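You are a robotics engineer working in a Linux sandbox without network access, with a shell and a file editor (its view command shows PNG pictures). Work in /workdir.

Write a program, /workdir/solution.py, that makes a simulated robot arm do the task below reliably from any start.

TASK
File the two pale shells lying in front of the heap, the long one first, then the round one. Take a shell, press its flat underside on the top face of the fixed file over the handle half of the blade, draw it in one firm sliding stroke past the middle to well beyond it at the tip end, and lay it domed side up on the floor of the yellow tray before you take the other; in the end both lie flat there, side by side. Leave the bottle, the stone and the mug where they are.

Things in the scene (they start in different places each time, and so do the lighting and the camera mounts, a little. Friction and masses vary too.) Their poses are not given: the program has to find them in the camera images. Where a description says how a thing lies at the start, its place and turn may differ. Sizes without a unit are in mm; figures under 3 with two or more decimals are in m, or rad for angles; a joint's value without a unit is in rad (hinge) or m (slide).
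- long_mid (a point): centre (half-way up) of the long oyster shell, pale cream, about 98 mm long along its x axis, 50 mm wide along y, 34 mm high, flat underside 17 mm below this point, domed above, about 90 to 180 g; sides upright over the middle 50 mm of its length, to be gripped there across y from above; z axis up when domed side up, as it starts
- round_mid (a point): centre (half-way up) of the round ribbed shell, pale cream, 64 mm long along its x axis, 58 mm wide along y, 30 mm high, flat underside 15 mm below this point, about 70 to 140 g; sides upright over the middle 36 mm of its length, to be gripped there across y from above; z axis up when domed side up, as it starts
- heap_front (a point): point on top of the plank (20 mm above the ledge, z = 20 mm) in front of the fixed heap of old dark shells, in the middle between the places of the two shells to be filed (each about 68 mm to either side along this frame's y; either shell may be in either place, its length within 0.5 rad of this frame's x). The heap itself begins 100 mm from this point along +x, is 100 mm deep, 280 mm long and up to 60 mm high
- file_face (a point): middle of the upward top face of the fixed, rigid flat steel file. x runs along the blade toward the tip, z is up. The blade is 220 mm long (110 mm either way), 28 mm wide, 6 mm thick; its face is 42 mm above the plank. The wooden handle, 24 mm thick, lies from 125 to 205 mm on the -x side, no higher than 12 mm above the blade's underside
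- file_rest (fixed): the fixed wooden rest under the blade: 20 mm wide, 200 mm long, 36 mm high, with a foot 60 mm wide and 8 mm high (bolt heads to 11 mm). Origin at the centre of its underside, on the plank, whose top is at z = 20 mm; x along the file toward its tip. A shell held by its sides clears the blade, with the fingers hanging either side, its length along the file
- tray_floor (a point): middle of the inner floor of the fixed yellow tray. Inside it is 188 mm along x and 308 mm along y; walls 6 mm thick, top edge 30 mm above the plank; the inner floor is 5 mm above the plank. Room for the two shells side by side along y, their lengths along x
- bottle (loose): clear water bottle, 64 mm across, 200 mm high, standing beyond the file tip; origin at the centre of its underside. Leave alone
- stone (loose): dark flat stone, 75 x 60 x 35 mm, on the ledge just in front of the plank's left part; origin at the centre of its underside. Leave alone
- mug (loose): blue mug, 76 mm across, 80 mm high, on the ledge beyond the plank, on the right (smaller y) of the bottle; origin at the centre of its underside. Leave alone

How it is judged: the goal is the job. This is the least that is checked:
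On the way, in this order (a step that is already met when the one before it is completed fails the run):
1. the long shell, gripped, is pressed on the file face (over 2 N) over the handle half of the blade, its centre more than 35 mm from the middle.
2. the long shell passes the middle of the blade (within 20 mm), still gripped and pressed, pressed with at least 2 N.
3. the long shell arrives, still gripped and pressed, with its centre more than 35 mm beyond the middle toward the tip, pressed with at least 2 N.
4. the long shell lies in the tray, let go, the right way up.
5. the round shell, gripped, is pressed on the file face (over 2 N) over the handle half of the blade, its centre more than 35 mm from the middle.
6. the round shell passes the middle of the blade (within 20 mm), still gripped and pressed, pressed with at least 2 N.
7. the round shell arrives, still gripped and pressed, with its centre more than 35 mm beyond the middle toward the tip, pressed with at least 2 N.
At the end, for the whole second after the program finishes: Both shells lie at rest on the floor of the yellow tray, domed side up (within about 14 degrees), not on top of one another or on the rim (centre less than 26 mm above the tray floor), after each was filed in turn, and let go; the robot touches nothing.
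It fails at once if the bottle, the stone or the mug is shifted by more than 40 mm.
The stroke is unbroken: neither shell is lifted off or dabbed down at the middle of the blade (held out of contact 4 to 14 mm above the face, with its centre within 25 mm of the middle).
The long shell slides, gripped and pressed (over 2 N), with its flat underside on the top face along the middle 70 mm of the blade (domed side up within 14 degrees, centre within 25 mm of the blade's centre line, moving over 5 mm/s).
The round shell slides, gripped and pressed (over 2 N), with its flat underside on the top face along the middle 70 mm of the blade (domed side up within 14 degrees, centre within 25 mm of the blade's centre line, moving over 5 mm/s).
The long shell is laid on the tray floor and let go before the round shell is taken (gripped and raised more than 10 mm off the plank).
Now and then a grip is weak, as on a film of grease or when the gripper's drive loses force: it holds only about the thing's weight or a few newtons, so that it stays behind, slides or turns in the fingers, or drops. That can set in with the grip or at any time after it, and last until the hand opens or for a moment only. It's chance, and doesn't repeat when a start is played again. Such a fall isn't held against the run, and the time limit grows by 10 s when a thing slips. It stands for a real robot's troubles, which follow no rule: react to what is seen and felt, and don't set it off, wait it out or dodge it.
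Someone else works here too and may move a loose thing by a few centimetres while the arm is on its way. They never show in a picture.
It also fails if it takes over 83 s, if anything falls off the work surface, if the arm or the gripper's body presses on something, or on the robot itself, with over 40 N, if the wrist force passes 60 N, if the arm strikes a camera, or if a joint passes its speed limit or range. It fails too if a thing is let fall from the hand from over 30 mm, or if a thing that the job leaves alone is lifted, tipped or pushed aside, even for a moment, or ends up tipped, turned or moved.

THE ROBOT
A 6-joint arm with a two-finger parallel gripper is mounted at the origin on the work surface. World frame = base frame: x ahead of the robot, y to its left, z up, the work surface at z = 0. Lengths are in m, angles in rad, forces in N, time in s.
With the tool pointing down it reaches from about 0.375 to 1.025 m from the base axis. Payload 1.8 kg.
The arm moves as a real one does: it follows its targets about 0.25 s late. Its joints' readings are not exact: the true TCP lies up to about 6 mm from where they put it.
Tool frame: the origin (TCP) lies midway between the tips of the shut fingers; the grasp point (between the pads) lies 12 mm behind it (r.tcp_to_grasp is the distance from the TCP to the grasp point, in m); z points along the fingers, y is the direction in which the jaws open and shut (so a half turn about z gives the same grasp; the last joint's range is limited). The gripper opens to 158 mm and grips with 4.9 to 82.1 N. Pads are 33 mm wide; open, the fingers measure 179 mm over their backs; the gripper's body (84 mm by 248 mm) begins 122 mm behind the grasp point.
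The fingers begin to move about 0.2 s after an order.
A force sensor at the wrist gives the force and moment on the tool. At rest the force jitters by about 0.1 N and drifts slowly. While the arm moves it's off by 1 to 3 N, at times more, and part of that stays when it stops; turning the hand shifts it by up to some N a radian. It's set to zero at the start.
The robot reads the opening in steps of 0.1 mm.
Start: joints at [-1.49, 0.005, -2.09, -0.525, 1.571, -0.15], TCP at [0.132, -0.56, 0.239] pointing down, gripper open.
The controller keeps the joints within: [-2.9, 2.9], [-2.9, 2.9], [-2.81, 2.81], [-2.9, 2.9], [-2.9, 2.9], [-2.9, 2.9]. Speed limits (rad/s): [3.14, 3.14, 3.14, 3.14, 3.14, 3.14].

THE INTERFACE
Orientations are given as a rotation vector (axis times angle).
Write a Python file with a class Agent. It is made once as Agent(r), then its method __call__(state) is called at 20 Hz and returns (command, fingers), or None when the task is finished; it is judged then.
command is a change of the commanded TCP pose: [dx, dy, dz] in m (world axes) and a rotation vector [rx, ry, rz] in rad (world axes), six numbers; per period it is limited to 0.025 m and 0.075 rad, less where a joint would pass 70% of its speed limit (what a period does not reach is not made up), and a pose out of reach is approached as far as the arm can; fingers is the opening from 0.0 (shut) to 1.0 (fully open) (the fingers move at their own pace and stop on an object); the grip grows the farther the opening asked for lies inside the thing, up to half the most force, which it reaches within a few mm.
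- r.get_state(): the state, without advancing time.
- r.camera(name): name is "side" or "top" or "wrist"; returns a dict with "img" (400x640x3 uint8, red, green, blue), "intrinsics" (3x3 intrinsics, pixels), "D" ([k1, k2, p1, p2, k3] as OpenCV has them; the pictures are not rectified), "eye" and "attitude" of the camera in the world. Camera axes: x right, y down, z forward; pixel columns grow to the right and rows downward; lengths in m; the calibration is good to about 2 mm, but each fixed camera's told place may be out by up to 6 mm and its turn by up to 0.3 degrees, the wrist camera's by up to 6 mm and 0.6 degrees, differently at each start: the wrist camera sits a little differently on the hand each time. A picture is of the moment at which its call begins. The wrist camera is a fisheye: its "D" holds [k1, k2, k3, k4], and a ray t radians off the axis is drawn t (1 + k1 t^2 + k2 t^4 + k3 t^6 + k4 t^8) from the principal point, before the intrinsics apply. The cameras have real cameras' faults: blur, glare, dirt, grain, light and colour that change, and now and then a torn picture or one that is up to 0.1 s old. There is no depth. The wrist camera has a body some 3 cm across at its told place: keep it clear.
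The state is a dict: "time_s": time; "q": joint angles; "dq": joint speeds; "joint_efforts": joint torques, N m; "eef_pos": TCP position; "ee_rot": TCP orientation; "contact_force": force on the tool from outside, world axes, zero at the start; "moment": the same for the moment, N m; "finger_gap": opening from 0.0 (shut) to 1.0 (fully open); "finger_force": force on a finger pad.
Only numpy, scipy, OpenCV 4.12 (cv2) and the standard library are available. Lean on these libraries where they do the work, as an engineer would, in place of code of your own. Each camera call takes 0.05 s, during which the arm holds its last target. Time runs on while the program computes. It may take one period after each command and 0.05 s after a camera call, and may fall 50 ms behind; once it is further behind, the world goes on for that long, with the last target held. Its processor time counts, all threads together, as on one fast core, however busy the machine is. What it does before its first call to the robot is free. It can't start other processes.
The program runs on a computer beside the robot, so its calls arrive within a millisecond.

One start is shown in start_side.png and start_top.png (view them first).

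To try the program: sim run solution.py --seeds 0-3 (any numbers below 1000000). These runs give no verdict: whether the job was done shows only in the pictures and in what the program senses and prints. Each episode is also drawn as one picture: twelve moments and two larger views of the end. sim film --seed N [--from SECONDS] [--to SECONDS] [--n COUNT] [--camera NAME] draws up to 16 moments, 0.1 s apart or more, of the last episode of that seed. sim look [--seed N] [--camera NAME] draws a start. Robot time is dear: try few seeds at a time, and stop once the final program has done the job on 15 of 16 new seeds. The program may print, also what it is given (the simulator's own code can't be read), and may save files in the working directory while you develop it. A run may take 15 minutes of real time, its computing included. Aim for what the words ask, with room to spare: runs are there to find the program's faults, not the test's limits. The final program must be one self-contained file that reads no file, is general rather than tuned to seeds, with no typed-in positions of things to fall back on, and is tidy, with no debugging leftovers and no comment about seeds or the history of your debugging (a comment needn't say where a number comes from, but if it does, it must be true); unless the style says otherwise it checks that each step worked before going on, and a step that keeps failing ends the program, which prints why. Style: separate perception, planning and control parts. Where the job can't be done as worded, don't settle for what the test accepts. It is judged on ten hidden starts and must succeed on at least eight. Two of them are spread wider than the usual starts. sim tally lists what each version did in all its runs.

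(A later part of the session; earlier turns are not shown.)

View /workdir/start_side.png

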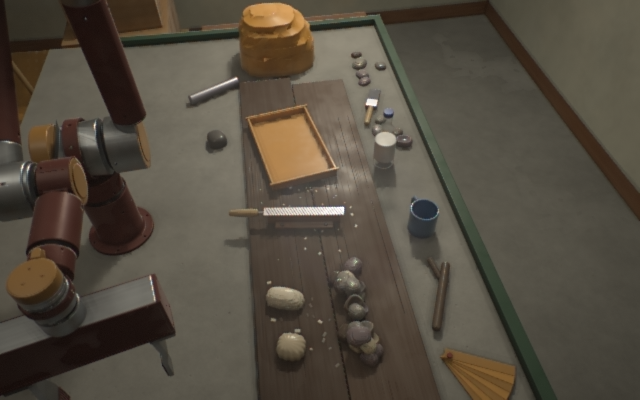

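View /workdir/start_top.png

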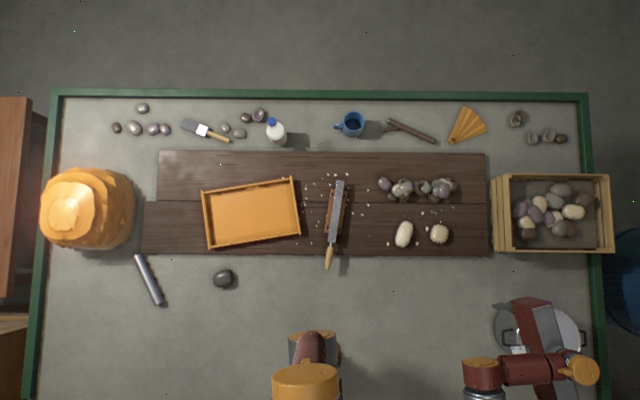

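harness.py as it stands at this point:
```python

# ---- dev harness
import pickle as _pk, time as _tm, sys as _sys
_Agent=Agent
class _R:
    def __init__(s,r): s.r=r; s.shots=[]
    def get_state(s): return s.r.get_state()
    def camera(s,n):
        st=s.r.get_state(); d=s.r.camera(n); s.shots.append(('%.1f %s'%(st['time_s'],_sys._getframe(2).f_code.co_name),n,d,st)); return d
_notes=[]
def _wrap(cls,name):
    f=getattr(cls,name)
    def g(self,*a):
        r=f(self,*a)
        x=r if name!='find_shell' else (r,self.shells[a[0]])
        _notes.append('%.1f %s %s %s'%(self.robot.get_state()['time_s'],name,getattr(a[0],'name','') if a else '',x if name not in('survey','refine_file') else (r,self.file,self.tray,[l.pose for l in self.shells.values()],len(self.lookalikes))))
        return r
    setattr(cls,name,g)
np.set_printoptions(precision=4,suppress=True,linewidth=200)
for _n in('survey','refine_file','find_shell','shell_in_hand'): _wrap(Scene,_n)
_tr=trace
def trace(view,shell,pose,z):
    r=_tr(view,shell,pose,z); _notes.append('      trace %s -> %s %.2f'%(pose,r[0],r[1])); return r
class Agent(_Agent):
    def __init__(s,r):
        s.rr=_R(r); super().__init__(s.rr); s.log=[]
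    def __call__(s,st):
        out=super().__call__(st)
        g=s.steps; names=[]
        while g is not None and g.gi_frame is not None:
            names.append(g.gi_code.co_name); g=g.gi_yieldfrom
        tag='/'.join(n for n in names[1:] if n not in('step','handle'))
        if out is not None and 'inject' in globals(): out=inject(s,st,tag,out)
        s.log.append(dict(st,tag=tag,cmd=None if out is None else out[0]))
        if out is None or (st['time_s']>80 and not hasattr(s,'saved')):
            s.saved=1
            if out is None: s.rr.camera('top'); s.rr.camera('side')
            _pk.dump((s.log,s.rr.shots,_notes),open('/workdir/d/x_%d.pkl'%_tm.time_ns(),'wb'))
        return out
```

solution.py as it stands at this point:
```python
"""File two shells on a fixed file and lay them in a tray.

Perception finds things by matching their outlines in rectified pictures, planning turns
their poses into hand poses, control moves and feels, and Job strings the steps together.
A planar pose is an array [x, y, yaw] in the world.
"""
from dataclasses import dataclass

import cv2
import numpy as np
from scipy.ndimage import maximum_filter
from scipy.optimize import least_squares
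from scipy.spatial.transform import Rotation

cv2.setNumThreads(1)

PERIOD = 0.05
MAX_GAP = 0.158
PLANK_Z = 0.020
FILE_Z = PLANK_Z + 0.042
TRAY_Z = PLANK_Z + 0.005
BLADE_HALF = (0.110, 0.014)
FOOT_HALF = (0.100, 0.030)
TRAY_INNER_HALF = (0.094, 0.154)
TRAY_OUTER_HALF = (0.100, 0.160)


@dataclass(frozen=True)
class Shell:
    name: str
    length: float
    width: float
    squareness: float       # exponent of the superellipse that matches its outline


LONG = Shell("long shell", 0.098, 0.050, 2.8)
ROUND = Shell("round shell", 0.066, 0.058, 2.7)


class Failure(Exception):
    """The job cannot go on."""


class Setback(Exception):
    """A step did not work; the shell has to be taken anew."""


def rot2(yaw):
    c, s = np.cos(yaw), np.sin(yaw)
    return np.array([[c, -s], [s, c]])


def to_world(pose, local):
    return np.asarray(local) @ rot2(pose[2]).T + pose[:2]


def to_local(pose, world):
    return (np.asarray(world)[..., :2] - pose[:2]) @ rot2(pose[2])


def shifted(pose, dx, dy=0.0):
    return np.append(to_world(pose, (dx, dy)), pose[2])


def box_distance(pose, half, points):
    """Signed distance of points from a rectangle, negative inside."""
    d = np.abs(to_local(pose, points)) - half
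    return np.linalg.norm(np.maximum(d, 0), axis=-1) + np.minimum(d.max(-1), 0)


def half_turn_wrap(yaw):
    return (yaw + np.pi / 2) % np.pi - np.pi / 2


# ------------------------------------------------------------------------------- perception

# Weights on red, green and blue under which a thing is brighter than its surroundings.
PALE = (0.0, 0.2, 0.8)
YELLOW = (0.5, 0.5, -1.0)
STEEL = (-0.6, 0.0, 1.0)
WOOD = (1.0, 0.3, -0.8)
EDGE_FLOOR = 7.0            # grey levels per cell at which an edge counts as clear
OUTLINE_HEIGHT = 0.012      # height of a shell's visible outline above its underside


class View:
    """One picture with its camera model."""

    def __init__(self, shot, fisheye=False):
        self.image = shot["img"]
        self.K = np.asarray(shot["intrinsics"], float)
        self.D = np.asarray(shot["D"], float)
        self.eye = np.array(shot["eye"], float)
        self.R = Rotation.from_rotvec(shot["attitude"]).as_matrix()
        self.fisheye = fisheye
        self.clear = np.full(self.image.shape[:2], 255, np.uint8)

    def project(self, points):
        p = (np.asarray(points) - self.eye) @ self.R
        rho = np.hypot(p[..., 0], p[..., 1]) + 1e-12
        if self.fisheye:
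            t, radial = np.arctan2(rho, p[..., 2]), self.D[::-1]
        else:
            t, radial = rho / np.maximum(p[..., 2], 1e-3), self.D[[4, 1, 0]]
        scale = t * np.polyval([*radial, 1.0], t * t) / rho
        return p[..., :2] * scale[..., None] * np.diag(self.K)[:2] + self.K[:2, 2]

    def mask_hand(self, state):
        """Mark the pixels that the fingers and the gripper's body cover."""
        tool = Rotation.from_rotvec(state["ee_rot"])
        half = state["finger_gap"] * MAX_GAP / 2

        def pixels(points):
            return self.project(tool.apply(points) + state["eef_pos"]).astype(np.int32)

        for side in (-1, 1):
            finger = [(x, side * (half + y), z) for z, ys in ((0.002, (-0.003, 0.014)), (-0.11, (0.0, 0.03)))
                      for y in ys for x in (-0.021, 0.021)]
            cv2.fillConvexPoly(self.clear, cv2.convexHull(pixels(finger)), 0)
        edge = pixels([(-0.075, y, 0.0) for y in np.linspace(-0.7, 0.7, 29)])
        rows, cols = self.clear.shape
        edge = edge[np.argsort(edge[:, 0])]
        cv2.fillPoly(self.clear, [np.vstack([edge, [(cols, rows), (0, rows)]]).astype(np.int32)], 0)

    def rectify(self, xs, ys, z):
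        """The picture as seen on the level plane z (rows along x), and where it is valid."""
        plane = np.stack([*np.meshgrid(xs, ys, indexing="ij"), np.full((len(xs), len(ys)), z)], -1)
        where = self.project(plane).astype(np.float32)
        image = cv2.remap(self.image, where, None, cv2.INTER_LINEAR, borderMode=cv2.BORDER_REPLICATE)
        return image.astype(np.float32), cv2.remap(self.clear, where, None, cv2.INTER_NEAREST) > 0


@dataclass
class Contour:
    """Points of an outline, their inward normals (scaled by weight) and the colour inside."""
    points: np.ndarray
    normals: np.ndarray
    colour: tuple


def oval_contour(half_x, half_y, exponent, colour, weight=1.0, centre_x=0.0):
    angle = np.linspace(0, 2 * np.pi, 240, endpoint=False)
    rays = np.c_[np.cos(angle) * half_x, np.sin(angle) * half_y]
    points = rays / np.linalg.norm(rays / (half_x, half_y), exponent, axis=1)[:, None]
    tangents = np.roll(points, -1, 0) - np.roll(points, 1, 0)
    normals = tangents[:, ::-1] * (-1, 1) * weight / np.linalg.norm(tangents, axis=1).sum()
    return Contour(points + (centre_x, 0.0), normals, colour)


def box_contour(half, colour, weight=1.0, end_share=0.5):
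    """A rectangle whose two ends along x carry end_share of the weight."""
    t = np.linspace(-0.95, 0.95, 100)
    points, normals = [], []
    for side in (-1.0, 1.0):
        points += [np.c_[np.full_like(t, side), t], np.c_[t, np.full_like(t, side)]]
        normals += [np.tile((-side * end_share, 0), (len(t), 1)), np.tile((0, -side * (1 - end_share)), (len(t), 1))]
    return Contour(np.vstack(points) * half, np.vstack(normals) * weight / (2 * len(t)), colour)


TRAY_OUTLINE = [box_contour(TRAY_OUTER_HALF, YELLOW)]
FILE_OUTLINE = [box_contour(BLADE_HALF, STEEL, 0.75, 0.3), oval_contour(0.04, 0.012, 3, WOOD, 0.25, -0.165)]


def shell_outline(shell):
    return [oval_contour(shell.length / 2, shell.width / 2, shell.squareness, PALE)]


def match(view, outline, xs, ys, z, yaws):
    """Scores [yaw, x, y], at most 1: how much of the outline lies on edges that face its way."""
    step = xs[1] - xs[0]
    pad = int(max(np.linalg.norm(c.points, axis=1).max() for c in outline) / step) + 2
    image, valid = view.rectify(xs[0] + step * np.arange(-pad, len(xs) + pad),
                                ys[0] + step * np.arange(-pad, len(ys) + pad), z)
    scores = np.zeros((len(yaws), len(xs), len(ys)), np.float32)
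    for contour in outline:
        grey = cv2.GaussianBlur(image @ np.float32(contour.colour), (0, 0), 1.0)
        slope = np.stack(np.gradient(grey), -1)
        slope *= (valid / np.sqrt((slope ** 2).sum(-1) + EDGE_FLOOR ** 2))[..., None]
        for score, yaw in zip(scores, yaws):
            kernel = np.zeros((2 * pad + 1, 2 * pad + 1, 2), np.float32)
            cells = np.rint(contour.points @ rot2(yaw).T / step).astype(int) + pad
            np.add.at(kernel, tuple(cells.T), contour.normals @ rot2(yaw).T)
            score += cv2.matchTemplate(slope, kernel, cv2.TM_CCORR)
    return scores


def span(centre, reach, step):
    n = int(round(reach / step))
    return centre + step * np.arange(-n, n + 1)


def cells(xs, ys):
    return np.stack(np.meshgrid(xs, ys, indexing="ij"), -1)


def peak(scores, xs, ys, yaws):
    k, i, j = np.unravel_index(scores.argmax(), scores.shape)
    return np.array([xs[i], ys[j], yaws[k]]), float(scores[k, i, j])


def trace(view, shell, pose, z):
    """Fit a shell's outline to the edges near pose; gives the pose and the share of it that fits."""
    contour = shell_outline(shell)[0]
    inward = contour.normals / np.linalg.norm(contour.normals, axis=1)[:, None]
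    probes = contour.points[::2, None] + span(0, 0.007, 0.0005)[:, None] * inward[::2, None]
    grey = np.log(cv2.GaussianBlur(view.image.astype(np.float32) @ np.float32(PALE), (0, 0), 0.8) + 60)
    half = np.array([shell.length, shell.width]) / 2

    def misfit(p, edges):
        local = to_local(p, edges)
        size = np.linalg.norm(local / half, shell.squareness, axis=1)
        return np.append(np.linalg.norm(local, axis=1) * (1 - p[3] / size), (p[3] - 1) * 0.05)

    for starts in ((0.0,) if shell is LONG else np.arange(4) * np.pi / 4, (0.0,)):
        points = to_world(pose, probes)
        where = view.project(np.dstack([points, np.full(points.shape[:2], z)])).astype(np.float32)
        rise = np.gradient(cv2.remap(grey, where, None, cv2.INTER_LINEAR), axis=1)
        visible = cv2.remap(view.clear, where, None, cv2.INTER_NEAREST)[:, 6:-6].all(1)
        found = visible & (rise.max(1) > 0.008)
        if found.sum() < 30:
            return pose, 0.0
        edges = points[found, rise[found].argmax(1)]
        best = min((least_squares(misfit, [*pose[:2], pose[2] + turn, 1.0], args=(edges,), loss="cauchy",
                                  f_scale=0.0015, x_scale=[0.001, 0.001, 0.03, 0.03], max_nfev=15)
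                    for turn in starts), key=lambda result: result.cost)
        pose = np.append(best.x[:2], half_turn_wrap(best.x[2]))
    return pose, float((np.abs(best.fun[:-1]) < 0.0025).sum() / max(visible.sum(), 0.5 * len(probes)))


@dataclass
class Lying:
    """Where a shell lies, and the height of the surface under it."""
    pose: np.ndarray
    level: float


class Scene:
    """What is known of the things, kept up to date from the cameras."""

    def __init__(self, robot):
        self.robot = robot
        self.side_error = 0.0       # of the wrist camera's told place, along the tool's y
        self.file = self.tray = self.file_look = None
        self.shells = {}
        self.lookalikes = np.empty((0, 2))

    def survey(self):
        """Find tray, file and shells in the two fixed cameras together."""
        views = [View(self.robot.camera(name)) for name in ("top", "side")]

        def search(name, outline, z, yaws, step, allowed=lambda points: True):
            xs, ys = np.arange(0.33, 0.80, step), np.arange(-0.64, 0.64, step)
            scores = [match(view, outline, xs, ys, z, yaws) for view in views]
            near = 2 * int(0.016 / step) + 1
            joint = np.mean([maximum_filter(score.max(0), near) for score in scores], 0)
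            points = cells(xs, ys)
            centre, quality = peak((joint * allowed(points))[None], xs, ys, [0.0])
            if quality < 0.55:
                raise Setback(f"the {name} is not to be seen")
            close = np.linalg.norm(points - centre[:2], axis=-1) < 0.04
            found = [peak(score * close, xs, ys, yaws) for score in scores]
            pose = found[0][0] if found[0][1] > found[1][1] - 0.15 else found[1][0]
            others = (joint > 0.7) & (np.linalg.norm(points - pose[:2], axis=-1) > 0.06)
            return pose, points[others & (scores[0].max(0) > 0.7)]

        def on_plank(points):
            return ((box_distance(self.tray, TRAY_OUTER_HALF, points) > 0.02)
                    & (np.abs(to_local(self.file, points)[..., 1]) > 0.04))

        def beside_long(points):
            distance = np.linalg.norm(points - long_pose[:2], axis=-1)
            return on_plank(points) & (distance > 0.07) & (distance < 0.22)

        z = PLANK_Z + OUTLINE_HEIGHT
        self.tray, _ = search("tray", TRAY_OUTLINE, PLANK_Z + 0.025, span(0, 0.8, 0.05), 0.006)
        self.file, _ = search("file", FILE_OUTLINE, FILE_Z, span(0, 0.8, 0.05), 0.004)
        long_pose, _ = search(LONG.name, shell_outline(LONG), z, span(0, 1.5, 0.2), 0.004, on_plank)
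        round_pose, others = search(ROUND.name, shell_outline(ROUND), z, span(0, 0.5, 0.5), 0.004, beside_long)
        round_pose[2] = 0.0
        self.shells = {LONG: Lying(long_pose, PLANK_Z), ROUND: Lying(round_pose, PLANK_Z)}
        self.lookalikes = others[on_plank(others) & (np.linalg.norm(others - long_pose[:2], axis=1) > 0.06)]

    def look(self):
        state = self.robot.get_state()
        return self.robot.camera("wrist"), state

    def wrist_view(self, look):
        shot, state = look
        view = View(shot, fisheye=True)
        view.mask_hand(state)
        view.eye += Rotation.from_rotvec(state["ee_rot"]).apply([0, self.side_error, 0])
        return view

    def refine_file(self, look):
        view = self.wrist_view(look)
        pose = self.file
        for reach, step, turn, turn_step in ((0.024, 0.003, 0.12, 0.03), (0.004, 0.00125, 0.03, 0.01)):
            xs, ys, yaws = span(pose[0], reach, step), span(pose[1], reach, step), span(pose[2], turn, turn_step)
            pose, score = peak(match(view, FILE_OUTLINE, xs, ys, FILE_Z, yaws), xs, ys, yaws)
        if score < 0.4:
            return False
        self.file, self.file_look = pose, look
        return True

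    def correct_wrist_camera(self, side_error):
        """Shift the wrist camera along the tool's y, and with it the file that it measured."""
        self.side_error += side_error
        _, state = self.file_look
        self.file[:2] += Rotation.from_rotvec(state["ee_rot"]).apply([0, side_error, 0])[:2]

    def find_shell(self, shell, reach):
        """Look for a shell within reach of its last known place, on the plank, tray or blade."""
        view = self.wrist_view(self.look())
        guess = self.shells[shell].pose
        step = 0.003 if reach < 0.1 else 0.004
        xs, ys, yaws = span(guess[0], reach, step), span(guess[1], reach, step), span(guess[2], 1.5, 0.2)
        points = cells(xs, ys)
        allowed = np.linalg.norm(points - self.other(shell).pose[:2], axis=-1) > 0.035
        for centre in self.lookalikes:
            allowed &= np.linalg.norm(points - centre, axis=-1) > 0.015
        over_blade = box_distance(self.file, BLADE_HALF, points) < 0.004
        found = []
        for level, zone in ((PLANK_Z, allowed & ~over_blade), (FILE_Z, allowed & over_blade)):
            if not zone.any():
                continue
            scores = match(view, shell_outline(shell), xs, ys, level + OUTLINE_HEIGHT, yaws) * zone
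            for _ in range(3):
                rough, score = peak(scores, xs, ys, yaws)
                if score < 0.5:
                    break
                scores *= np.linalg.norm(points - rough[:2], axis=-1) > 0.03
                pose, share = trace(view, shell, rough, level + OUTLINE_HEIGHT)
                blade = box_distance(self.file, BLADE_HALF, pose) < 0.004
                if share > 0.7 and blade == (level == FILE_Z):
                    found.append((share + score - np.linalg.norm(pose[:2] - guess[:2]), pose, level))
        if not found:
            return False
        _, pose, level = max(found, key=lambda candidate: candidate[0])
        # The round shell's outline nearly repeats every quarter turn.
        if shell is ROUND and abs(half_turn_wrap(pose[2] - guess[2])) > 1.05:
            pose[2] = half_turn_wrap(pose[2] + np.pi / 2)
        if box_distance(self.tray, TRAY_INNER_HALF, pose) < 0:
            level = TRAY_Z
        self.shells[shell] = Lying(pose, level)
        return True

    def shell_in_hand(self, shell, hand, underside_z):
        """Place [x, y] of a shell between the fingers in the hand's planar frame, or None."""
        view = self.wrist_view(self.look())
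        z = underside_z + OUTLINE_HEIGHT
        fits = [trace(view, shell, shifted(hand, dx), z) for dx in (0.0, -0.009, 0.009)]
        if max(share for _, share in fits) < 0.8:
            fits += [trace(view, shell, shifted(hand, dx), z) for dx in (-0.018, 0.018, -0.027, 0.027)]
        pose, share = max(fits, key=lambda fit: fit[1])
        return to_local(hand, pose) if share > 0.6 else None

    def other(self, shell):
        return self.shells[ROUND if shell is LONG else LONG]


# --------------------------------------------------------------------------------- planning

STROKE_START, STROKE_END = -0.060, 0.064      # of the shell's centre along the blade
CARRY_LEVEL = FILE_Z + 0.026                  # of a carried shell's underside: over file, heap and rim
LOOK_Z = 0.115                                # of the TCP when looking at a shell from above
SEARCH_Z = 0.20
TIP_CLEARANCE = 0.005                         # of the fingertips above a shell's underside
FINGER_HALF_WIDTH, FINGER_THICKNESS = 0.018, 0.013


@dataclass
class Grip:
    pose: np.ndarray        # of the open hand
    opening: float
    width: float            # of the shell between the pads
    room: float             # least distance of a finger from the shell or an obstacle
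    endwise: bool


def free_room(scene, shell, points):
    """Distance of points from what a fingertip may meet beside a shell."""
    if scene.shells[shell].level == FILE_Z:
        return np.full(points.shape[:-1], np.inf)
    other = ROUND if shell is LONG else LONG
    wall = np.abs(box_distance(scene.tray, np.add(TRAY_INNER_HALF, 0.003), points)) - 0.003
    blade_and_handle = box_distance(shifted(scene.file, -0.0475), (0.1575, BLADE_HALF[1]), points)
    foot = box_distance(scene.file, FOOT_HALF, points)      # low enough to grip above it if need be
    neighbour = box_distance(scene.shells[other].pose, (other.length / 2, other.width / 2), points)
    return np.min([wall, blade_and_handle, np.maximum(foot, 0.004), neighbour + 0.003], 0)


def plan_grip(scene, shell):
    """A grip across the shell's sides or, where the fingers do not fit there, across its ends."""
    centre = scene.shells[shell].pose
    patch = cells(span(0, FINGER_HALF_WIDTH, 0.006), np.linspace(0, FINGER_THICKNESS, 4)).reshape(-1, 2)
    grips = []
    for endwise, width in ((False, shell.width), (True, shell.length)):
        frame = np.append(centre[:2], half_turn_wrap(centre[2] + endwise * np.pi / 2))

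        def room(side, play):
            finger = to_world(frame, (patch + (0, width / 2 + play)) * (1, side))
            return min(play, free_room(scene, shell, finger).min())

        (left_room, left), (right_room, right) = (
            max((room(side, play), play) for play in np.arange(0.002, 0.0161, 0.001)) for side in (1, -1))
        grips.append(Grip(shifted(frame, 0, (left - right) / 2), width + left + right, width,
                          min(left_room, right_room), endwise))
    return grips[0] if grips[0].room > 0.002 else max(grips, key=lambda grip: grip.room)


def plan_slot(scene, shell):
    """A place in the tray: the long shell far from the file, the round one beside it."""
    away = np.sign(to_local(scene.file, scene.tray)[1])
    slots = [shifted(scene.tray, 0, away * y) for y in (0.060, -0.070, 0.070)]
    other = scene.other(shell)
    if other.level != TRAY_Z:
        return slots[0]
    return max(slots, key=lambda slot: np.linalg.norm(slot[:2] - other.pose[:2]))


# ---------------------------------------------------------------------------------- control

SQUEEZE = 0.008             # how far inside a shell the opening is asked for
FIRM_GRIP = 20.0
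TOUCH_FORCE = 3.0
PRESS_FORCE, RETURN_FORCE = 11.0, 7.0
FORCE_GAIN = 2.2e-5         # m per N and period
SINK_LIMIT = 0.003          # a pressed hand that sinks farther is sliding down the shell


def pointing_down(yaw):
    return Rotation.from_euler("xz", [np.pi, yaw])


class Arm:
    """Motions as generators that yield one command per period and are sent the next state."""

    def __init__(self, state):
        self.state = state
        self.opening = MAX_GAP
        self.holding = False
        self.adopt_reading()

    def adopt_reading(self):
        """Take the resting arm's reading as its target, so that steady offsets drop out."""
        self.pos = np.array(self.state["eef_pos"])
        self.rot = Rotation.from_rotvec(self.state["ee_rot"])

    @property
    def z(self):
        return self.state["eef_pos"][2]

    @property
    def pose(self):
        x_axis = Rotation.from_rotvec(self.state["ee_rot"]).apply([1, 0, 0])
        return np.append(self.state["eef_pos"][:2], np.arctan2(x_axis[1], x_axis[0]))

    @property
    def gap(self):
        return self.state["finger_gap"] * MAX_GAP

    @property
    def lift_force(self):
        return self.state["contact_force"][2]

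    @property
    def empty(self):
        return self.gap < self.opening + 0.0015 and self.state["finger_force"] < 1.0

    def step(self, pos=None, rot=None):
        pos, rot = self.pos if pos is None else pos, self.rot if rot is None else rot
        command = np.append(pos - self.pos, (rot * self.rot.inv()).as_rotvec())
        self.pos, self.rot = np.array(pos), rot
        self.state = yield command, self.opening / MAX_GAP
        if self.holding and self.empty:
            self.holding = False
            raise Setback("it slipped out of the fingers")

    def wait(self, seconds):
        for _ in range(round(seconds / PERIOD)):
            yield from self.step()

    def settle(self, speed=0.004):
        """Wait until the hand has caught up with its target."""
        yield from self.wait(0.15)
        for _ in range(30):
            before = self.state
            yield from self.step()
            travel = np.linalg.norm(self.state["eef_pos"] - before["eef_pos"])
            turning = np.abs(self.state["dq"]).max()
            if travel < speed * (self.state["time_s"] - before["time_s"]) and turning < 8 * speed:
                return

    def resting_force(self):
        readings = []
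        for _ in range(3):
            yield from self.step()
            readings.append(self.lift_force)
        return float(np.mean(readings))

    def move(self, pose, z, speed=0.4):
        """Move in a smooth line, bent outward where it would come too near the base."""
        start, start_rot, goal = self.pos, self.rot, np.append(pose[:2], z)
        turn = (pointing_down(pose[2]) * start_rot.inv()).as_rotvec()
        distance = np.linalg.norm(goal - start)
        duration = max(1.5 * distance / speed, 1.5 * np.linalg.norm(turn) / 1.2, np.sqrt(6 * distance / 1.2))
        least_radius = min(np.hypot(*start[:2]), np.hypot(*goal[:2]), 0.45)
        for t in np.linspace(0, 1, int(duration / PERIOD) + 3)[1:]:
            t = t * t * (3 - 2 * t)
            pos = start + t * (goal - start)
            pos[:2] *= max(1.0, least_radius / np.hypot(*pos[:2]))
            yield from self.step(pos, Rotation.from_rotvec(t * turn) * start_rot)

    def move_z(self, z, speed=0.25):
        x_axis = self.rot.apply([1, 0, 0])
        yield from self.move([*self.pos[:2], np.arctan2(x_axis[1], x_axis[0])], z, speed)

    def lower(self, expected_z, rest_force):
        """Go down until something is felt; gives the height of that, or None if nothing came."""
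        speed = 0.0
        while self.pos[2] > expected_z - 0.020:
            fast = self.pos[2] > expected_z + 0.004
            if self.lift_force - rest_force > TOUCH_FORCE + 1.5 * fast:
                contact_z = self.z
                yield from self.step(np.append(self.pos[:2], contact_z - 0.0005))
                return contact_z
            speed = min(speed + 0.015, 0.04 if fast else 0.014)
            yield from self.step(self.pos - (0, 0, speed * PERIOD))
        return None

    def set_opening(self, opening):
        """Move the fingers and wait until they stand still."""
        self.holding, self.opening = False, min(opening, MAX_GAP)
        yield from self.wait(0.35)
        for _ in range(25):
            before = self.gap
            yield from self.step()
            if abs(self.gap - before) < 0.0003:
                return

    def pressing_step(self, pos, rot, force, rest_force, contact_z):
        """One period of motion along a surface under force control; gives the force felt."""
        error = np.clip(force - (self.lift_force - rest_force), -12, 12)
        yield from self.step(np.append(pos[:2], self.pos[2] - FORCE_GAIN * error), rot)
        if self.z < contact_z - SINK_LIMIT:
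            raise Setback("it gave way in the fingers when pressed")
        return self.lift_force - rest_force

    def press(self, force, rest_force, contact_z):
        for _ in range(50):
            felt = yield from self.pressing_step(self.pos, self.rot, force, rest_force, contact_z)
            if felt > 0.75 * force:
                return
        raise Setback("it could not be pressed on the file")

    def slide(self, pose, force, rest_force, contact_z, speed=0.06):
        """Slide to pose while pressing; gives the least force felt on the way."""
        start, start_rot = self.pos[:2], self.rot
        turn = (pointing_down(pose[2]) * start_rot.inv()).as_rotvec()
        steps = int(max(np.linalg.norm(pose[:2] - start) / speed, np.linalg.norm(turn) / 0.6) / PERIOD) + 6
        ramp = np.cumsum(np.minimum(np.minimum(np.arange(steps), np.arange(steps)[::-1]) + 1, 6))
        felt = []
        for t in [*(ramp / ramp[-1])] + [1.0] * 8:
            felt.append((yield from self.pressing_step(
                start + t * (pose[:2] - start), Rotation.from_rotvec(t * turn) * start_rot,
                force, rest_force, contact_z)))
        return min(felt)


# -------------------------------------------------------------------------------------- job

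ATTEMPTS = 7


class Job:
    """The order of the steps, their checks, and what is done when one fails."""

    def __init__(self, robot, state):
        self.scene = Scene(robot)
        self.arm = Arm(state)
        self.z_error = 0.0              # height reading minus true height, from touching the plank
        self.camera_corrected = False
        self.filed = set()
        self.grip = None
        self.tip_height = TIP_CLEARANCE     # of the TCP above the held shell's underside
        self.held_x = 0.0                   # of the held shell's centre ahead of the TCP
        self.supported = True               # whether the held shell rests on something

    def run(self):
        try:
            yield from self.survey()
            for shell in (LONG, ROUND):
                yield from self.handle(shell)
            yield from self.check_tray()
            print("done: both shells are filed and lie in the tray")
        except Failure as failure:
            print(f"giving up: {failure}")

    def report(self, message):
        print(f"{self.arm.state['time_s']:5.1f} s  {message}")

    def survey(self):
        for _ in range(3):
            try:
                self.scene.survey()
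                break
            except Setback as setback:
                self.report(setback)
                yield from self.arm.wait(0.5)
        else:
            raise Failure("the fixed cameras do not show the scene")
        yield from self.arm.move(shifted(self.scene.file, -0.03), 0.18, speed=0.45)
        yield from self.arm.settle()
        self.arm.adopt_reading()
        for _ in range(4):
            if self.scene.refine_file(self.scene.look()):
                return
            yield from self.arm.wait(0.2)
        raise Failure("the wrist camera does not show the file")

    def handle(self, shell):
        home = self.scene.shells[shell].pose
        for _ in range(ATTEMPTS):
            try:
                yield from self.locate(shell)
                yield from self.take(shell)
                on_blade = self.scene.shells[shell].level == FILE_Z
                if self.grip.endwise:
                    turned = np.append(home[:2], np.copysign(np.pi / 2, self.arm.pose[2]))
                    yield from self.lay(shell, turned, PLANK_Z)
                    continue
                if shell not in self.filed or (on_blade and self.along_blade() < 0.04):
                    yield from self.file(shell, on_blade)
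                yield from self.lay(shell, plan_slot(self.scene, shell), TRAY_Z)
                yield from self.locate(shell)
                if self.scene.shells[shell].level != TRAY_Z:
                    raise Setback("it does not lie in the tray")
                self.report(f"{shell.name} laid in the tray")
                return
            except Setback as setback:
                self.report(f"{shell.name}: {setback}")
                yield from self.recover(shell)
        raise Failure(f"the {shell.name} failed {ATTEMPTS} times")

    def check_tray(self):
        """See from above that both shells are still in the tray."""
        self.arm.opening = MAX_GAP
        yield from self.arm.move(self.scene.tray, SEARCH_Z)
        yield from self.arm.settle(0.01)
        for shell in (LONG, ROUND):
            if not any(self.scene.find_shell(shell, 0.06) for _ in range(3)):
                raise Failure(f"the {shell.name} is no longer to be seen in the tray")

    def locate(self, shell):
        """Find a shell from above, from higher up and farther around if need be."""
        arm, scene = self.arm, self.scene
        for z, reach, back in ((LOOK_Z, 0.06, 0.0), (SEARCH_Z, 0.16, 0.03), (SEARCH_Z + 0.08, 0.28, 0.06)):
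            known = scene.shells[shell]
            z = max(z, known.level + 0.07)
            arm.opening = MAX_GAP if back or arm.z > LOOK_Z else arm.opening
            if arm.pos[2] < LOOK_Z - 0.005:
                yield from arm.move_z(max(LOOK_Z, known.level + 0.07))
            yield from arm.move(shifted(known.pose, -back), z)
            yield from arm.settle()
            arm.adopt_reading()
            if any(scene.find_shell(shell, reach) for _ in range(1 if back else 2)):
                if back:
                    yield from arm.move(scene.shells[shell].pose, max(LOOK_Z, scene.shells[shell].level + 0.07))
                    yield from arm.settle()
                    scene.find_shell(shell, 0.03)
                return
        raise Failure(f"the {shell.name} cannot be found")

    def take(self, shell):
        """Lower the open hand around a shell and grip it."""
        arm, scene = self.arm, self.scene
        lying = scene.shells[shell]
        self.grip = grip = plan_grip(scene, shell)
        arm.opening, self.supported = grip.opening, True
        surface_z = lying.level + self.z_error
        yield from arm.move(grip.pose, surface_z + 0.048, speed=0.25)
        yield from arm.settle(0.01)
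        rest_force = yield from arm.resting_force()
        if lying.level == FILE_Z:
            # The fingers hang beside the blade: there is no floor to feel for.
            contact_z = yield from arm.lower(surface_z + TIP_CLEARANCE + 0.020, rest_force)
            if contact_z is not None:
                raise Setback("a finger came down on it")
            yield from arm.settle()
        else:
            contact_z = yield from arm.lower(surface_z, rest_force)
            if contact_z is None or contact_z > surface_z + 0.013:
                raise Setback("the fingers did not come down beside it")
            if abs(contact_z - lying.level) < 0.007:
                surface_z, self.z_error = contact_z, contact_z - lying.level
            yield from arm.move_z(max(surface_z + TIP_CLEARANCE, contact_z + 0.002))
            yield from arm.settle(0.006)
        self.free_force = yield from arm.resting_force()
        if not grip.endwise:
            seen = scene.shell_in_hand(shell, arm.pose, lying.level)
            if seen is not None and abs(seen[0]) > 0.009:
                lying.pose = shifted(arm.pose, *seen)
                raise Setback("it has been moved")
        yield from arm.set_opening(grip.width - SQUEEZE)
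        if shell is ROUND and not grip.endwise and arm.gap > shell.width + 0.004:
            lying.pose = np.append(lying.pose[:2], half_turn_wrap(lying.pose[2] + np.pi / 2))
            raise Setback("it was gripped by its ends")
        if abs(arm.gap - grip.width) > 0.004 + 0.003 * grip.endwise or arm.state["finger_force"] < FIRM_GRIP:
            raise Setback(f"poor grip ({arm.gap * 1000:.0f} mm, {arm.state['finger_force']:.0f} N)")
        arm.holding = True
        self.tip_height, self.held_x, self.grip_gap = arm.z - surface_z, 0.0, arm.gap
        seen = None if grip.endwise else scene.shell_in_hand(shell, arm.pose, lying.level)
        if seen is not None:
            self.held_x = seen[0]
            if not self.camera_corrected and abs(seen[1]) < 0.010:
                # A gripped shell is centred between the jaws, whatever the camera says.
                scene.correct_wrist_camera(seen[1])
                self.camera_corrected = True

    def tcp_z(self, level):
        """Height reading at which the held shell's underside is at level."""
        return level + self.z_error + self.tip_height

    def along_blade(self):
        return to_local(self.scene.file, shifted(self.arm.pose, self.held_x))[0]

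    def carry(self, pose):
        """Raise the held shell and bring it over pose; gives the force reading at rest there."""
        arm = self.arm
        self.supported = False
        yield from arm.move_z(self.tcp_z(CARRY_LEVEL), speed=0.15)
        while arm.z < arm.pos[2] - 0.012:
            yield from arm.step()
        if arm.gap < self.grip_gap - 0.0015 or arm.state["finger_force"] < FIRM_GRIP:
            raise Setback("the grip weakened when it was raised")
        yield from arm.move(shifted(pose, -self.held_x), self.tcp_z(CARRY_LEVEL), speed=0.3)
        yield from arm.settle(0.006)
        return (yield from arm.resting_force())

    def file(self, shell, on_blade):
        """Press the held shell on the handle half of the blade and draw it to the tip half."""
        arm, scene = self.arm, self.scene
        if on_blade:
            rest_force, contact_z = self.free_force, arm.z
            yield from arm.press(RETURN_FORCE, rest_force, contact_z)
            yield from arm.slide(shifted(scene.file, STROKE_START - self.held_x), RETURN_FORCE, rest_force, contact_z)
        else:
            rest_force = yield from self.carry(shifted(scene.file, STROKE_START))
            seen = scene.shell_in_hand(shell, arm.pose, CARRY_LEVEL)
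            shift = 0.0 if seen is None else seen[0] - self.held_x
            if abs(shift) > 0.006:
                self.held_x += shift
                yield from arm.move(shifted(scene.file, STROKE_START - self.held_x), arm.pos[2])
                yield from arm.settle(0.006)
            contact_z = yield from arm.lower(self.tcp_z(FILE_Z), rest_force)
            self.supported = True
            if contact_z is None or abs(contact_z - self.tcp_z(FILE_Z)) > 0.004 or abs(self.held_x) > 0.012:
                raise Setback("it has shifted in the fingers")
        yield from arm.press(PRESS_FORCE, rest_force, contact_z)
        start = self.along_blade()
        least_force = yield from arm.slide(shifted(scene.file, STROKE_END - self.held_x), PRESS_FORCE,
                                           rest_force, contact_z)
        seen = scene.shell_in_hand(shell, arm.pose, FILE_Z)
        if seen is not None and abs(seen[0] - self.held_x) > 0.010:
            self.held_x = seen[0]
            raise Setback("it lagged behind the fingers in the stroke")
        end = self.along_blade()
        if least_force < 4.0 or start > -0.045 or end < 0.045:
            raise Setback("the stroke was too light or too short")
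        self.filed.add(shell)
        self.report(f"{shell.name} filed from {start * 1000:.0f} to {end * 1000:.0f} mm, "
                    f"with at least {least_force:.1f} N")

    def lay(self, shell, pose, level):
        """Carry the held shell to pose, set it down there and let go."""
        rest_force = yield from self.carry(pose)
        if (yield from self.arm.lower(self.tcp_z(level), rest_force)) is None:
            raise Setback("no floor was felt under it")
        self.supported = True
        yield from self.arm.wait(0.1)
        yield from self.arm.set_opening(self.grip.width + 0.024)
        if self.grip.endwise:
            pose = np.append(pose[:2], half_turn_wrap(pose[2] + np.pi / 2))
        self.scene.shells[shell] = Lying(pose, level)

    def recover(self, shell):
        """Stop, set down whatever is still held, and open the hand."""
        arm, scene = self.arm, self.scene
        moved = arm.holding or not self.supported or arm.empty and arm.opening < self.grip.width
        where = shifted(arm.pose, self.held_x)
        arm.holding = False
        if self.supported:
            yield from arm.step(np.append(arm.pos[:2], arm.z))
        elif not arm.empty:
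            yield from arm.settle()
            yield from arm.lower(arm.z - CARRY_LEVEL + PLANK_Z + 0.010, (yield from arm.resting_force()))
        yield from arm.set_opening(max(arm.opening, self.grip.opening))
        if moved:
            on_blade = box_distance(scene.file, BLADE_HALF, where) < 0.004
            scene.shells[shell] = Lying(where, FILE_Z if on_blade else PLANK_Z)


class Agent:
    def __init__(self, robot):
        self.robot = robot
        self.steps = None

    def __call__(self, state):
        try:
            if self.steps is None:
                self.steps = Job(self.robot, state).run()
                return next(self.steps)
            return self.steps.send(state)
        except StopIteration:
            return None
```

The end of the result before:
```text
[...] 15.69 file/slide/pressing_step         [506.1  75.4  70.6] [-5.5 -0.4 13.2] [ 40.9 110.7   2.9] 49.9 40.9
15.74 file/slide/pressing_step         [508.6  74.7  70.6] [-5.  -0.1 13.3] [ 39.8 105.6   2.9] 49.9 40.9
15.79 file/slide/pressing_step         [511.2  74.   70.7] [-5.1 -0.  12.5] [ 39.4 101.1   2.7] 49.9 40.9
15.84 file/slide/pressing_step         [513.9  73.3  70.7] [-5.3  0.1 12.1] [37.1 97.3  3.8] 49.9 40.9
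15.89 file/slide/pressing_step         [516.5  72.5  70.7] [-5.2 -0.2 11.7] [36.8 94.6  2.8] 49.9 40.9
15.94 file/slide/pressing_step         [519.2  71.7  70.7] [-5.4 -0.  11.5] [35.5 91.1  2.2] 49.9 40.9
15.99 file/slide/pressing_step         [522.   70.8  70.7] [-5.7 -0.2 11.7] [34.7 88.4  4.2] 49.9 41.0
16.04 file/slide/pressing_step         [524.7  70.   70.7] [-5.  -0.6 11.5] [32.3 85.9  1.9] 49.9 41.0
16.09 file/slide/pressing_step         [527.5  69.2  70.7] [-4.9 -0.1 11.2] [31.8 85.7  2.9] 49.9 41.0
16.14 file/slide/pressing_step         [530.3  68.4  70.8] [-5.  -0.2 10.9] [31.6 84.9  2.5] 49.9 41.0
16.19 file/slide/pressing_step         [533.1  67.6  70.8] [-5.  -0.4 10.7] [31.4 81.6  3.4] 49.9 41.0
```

```bash
cd /workdir; python3 - <<'E'
s=open('solution.py').read()
def rep(a,b):
    global s
    assert s.count(a)==1,(s.count(a),a); s=s.replace(a,b)
rep("PALE = (0.0, 0.2, 0.8)","PALE = (0.0, 0.0, 1.0)")
rep('''    def shell_in_hand(self, shell, hand, underside_z):
        """Place [x, y] of a shell between the fingers in the hand's planar frame, or None."""
        view = self.wrist_view(self.look())
        z = underside_z + OUTLINE_HEIGHT
        fits = [trace(view, shell, shifted(hand, dx), z) for dx in (0.0, -0.009, 0.009)]
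        if max(share for _, share in fits) < 0.8:
            fits += [trace(view, shell, shifted(hand, dx), z) for dx in (-0.018, 0.018, -0.027, 0.027)]
        pose, share = max(fits, key=lambda fit: fit[1])
        return to_local(hand, pose) if share > 0.6 else None
''','''    def shell_offset(self, shell, expected, level):
        """Offset [x, y] of a shell from its expected pose, in that pose's frame, or None if unseen."""
        view = self.wrist_view(self.look())
        best, best_share = None, 0.58
        for dx in (0.0, -0.009, 0.009, -0.018, 0.018, -0.027, 0.027):
            pose, share = trace(view, shell, shifted(expected, dx), level + OUTLINE_HEIGHT)
            if share > best_share:
                best, best_share = to_local(expected, pose), share
            if best_share > 0.8:
                break
        return best

    def still_there(self, shell):
        """Whether any camera shows a shell at its last known place."""
        lying = self.shells[shell]
        xs, ys, yaws = span(lying.pose[0], 0.018, 0.003), span(lying.pose[1], 0.018, 0.003), span(lying.pose[2], 0.2, 0.1)
        for name in ("wrist", "side", "top"):
            view = self.wrist_view(self.look()) if name == "wrist" else View(self.robot.camera(name))
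            if match(view, shell_outline(shell), xs, ys, lying.level + OUTLINE_HEIGHT, yaws).max() > 0.6:
                return True
        return False
''')
rep('''    def lower(self, expected_z, rest_force):
        """Go down until something is felt; gives the height of that, or None if nothing came."""
        speed = 0.0
        while self.pos[2] > expected_z - 0.020:
            fast = self.pos[2] > expected_z + 0.004
            if self.lift_force - rest_force > TOUCH_FORCE + 1.5 * fast:
                contact_z = self.z
                yield from self.step(np.append(self.pos[:2], contact_z - 0.0005))
                return contact_z
            speed = min(speed + 0.015, 0.04 if fast else 0.014)
            yield from self.step(self.pos - (0, 0, speed * PERIOD))
        return None
''','''    def lower(self, creep_z, least_z, rest_force, back_off=-0.0005):
        """Go down, slowly below creep_z, until something is felt, and stop back_off above it.

        Gives the height of the contact, or None if least_z was reached without one.
        """
        speed, top_speed = 0.0, 0.04 if self.holding else 0.03
        while self.pos[2] > least_z:
            fast = self.pos[2] > creep_z
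            if self.lift_force - rest_force > TOUCH_FORCE + fast:
                contact_z = self.z
                yield from self.step(np.append(self.pos[:2], contact_z + back_off))
                return contact_z
            speed = min(speed + 0.015, top_speed if fast else 0.012)
            yield from self.step(self.pos - (0, 0, speed * PERIOD))
        return None
''')
i=s.index("class Job:"); j=s.index("class Agent:")
s=s[:i]+'''class Job:
    """The order of the steps, their checks, and what is done when one fails."""

    def __init__(self, robot, state):
        self.scene = Scene(robot)
        self.arm = Arm(state)
        self.z_error = 0.0          # height reading minus true height, from touching the plank
        self.camera_corrected = False
        self.filed = set()
        self.hold = None

    def run(self):
        try:
            yield from self.survey()
            for shell in (LONG, ROUND):
                yield from self.handle(shell)
            yield from self.check_tray()
            self.report("done: both shells are filed and lie in the tray")
        except Failure as failure:
            self.report(f"giving up: {failure}")

    def report(self, message):
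        print(f"{self.arm.state['time_s']:5.1f} s  {message}")

    def survey(self):
        for _ in range(3):
            try:
                self.scene.survey()
                break
            except Setback as setback:
                self.report(setback)
                yield from self.arm.wait(0.5)
        else:
            raise Failure("the fixed cameras do not show the scene")
        yield from self.arm.move(shifted(self.scene.file, -0.03), 0.18, speed=0.45)
        yield from self.arm.settle()
        self.arm.adopt_reading()
        for _ in range(4):
            if self.scene.refine_file(self.scene.look()):
                return
            yield from self.arm.wait(0.2)
        raise Failure("the wrist camera does not show the file")

    def handle(self, shell):
        """Bring one shell from wherever it lies to the tray, filing it if that is still to do."""
        scene = self.scene
        home = scene.shells[shell].pose
        for _ in range(ATTEMPTS):
            try:
                yield from self.locate(shell)
                level, grip = scene.shells[shell].level, plan_grip(scene, shell)
                if shell in self.filed and level == TRAY_Z and (grip.endwise or grip.room < LEAST_ROOM):
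                    self.report(f"{shell.name} has come to lie by the tray's wall and is left there")
                    return
                yield from self.take(shell, grip)
                if grip.endwise:
                    yield from self.lay(shell, np.append(home[:2], np.copysign(np.pi / 2, grip.pose[2])), PLANK_Z)
                    continue
                if shell not in self.filed or (level == FILE_Z and self.along_blade() < 0.04):
                    yield from self.file(shell, on_blade=level == FILE_Z)
                yield from self.lay(shell, plan_slot(scene, shell), TRAY_Z)
                yield from self.arm.move_z(LOOK_Z)
                yield from self.arm.settle(0.02)
                if not scene.still_there(shell):
                    raise Setback("it is not seen where it was laid")
                self.report(f"{shell.name} laid in the tray")
                return
            except Setback as setback:
                self.report(f"{shell.name}: {setback}")
                yield from self.recover(shell)
        raise Failure(f"the {shell.name} failed {ATTEMPTS} times")

    def check_tray(self):
        """See from above that both shells are still in the tray, and fetch one that is not."""
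        scene = self.scene
        self.arm.opening = MAX_GAP
        yield from self.arm.move(scene.tray, SEARCH_Z)
        yield from self.arm.settle(0.01)
        for shell in (LONG, ROUND):
            if not scene.still_there(shell):
                yield from self.locate(shell)
                if scene.shells[shell].level != TRAY_Z:
                    yield from self.handle(shell)

    def locate(self, shell):
        """Find a shell from above, from higher up and farther around if need be."""
        arm, scene = self.arm, self.scene

        def look_down(z, reach, back=0.0):
            known = scene.shells[shell]
            z = max(z, known.level + 0.07)
            if arm.pos[2] < LOOK_Z - 0.005:
                yield from arm.move_z(LOOK_Z)
            arm.opening = MAX_GAP
            yield from arm.move(shifted(known.pose, -back), z)
            yield from arm.settle()
            arm.adopt_reading()
            return any(scene.find_shell(shell, reach) for _ in range(1 if back else 2))

        if (yield from look_down(LOOK_Z, 0.06)):
            return
        for z, reach, back in ((SEARCH_Z, 0.16, 0.03), (SEARCH_Z + 0.08, 0.28, 0.06)):
            if (yield from look_down(z, reach, back)):
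                yield from look_down(LOOK_Z, 0.03)
                return
        raise Failure(f"the {shell.name} cannot be found")

    def take(self, shell, grip):
        """Lower the open hand around a shell and grip it."""
        arm, scene = self.arm, self.scene
        lying = scene.shells[shell]
        surface_z = lying.level + self.z_error
        arm.opening = grip.opening
        yield from arm.move(grip.pose, surface_z + 0.050, speed=0.25)
        yield from arm.settle(0.01)
        rest_force = yield from arm.resting_force()
        self.check_unmoved(shell, sure=lying.level == PLANK_Z and grip.room > 0.01)
        if lying.level == FILE_Z:
            # The fingers come down beside the blade: there is no floor to feel for.
            grip_z = surface_z + TIP_CLEARANCE
            if (yield from arm.lower(grip_z + 0.002, grip_z, rest_force, TIP_CLEARANCE)) is not None:
                raise Setback("a finger came down on it")
        else:
            contact_z = yield from arm.lower(surface_z + 0.007, surface_z - 0.015, rest_force, TIP_CLEARANCE)
            if contact_z is None or contact_z > surface_z + 0.014:
                raise Setback("the fingers did not come down beside it")
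            if abs(contact_z - lying.level) < 0.008:
                surface_z, self.z_error = contact_z, contact_z - lying.level
            else:
                yield from arm.move_z(max(surface_z + TIP_CLEARANCE, contact_z + 0.002))
        yield from arm.settle(0.008)
        self.check_unmoved(shell, sure=False)
        rest_force = yield from arm.resting_force()
        yield from arm.set_opening(grip.width - SQUEEZE)
        self.hold = hold = Hold(grip, arm.gap, arm.z - surface_z, rest_force)
        if shell is ROUND and not grip.endwise and arm.gap > shell.width + 0.004:
            hold.turn = np.pi / 2
            raise Setback("it was gripped by its ends")
        if abs(arm.gap - grip.width) > 0.004 + 0.003 * grip.endwise or arm.state["finger_force"] < FIRM_GRIP:
            raise Setback(f"poor grip ({arm.gap * 1000:.0f} mm, {arm.state['finger_force']:.0f} N)")
        arm.holding = True
        offset = None if grip.endwise else scene.shell_offset(shell, arm.pose, lying.level)
        if offset is not None:
            hold.ahead = offset[0]
            if not self.camera_corrected and abs(offset[1]) < 0.010:
                # A gripped shell is centred between the jaws, whatever the camera says.
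                scene.correct_wrist_camera(offset[1])
                self.camera_corrected = True

    def check_unmoved(self, shell, sure):
        """Look at the shell under the open hand; if sure, not seeing it counts as its having moved."""
        lying = self.scene.shells[shell]
        offset = self.scene.shell_offset(shell, lying.pose, lying.level)
        if offset is None and sure:
            offset = self.scene.shell_offset(shell, lying.pose, lying.level)
        if sure if offset is None else np.linalg.norm(offset) > 0.008:
            raise Setback("it has been moved")

    def tcp_z(self, level):
        """Height reading at which the held shell's underside is at level."""
        return level + self.z_error + self.hold.tip_height

    def along_blade(self):
        return to_local(self.scene.file, shifted(self.arm.pose, self.hold.ahead))[0]

    def carry(self, pose):
        """Raise the held shell and bring it over pose."""
        arm, hold = self.arm, self.hold
        hold.supported = False
        yield from arm.move_z(self.tcp_z(CARRY_LEVEL), speed=0.15)
        for _ in range(10):
            if arm.z < arm.pos[2] - 0.010:
                yield from arm.step()
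        if arm.gap < hold.gap - 0.0015 or arm.state["finger_force"] < FIRM_GRIP:
            raise Setback("the grip weakened when it was raised")
        yield from arm.move(shifted(pose, -hold.ahead), self.tcp_z(CARRY_LEVEL), speed=0.3)
        yield from arm.settle(0.006)
        hold.rest_force = yield from arm.resting_force()

    def set_down(self, level):
        """Lower the held shell onto a surface; gives the height reading at the contact."""
        expected_z = self.tcp_z(level)
        contact_z = yield from self.arm.lower(expected_z + 0.004, expected_z - 0.018, self.hold.rest_force)
        self.hold.supported = True
        if contact_z is None:
            raise Setback("it gave way in the fingers when set down")
        return contact_z

    def file(self, shell, on_blade):
        """Press the held shell on the handle half of the blade and draw it to the tip half."""
        arm, scene, hold = self.arm, self.scene, self.hold
        if on_blade:
            contact_z = arm.z
            yield from arm.press(RETURN_FORCE, hold.rest_force, contact_z)
            yield from arm.slide(shifted(scene.file, STROKE_START - hold.ahead), RETURN_FORCE,
                                 hold.rest_force, contact_z)
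        else:
            yield from self.carry(shifted(scene.file, STROKE_START))
            offset = scene.shell_offset(shell, arm.pose, CARRY_LEVEL)
            if offset is not None and abs(offset[0] - hold.ahead) > 0.006:
                hold.ahead = offset[0]
                yield from arm.move(shifted(scene.file, STROKE_START - hold.ahead), arm.pos[2])
                yield from arm.settle(0.006)
            contact_z = yield from self.set_down(FILE_Z)
            if abs(contact_z - self.tcp_z(FILE_Z)) > 0.004 or abs(hold.ahead) > 0.012:
                raise Setback("it has shifted in the fingers")
        yield from arm.press(PRESS_FORCE, hold.rest_force, contact_z)
        start = self.along_blade()
        least_force = yield from arm.slide(shifted(scene.file, STROKE_END - hold.ahead), PRESS_FORCE,
                                           hold.rest_force, contact_z)
        offset = scene.shell_offset(shell, arm.pose, FILE_Z)
        if offset is not None and abs(offset[0] - hold.ahead) > 0.010:
            hold.ahead = offset[0]
            raise Setback("it lagged behind the fingers in the stroke")
        end = self.along_blade()
        if least_force < 4.0 or start > -0.045 or end < 0.045:
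            raise Setback("the stroke was too light or too short")
        self.filed.add(shell)
        self.report(f"{shell.name} filed from {start * 1000:.0f} to {end * 1000:.0f} mm, "
                    f"with at least {least_force:.1f} N")

    def lay(self, shell, pose, level):
        """Carry the held shell to pose, set it down there and let go."""
        yield from self.carry(pose)
        yield from self.set_down(level)
        yield from self.let_go(shell)

    def let_go(self, shell):
        """Open the hand and note where the shell should lie."""
        arm, hold = self.arm, self.hold
        pose = shifted(arm.pose, hold.ahead)
        pose[2] = half_turn_wrap(pose[2] + hold.turn + hold.grip.endwise * np.pi / 2)
        self.scene.shells[shell] = Lying(pose, self.scene.level_at(pose))
        self.hold = None
        yield from arm.set_opening(max(hold.grip.opening, arm.gap + 0.008))

    def recover(self, shell):
        """Stop, set down whatever is still held, and open the hand."""
        arm, hold = self.arm, self.hold
        if hold is None:
            return
        arm.holding = False
        if hold.supported:
            yield from arm.step(np.append(arm.pos[:2], arm.z))
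        elif not arm.empty:
            level = self.scene.level_at(arm.pose)
            yield from arm.lower(self.tcp_z(level) + 0.004, self.tcp_z(level) - 0.004, hold.rest_force)
        yield from self.let_go(shell)


'''+s[j:]
rep('''ATTEMPTS = 7

''','''ATTEMPTS = 7


@dataclass
class Hold:
    """How a shell sits in the hand."""
    grip: Grip
    gap: float
    tip_height: float       # of the TCP above its underside
    rest_force: float       # upward force reading when it presses on nothing
    ahead: float = 0.0      # of its centre, along the tool's x
    turn: float = 0.0       # of its length from the planned one
    supported: bool = True

''')
rep('''        if box_distance(self.tray, TRAY_INNER_HALF, pose) < 0:
            level = TRAY_Z
        self.shells[shell] = Lying(pose, level)
''','''        self.shells[shell] = Lying(pose, self.level_at(pose))
''')
rep('''                blade = box_distance(self.file, BLADE_HALF, pose) < 0.004
                if share > 0.7 and blade == (level == FILE_Z):
                    found.append((share + score - np.linalg.norm(pose[:2] - guess[:2]), pose, level))
''','''                distance = np.linalg.norm(pose[:2] - guess[:2])
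                needed = 0.58 if distance < 0.02 else 0.7
                if share > needed and (self.level_at(pose) == FILE_Z) == (level == FILE_Z):
                    found.append((share + score - distance, pose))
''')
rep("_, pose, level = max(found","_, pose = max(found")
rep('''    def other(self, shell):''','''    def level_at(self, pose):
        """Height of the surface that a shell with its centre at pose rests on."""
        if box_distance(self.file, BLADE_HALF, pose) < 0.004:
            return FILE_Z
        return TRAY_Z if box_distance(self.tray, TRAY_INNER_HALF, pose) < 0 else PLANK_Z

    def other(self, shell):''')
rep("grips[0].room > 0.002 else","grips[0].room >= LEAST_ROOM else")
rep("FINGER_HALF_WIDTH, FINGER_THICKNESS = 0.018, 0.013\n","FINGER_HALF_WIDTH, FINGER_THICKNESS = 0.018, 0.013\nLEAST_ROOM = 0.003                            # that a descending finger needs on either side\n")
open('solution.py','w').write(s)
E
sed -i "s/'shell_in_hand')/'shell_offset','still_there')/" harness.py
cat solution.py harness.py > dev.py; sim run dev.py --seeds 1-4
```

```text
seed 1: ran (49.03 s, 1.03 s of it while the program computed)
  peaks (forces smoothed over 0.04 s; joint_speed as a share of its limit): {'wrist_N': 20.92, 'joint_speed': 0.32}
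  printed:
     18.4 s  long shell filed from -59 to 62 mm, with at least 11.4 N
     25.3 s  long shell laid in the tray
     39.8 s  round shell filed from -58 to 64 mm, with at least 7.5 N
     46.2 s  round shell laid in the tray
     47.5 s  done: both shells are filed and lie in the tray
seed 2: ran (50.13 s, 1.07 s of it while the program computed)
  peaks (forces smoothed over 0.04 s; joint_speed as a share of its limit): {'wrist_N': 19.06, 'joint_speed': 0.3}
  printed:
     17.6 s  long shell filed from -58 to 64 mm, with at least 9.0 N
     24.6 s  long shell laid in the tray
     40.6 s  round shell filed from -57 to 65 mm, with at least 7.5 N
     47.3 s  round shell laid in the tray
     48.6 s  done: both shells are filed and lie in the tray
seed 3: ran (47.93 s, 1.03 s of it while the program computed)
  peaks (forces smoothed over 0.04 s; joint_speed as a share of its limit): {'wrist_N': 24.19, 'joint_speed': 0.31}
  printed:
     17.0 s  long shell filed from -58 to 64 mm, with at least 8.4 N
     24.2 s  long shell laid in the tray
     38.5 s  round shell filed from -58 to 65 mm, with at least 7.9 N
     45.1 s  round shell laid in the tray
     46.4 s  done: both shells are filed and lie in the tray
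seed 4: ran (64.2 s, 1.05 s of it while the program computed)
  peaks (forces smoothed over 0.04 s; joint_speed as a share of its limit): {'wrist_N': 20.5, 'joint_speed': 0.5}
  printed:
     16.1 s  long shell: it gave way in the fingers when pressed
     25.9 s  long shell filed from -58 to 63 mm, with at least 9.5 N
     32.8 s  long shell laid in the tray
     41.3 s  round shell: it slipped out of the fingers
     55.0 s  round shell filed from -57 to 64 mm, with at least 5.8 N
     61.4 s  round shell laid in the tray
     62.7 s  done: both shells are filed and lie in the tray
seed 1 drawn, picture: /workdir/pics/film_9_1.png
seed 2 drawn, picture: /workdir/pics/film_9_2.png
seed 3 drawn, picture: /workdir/pics/film_9_3.png
seed 4 drawn, picture: /workdir/pics/film_9_4.png
4 run
```

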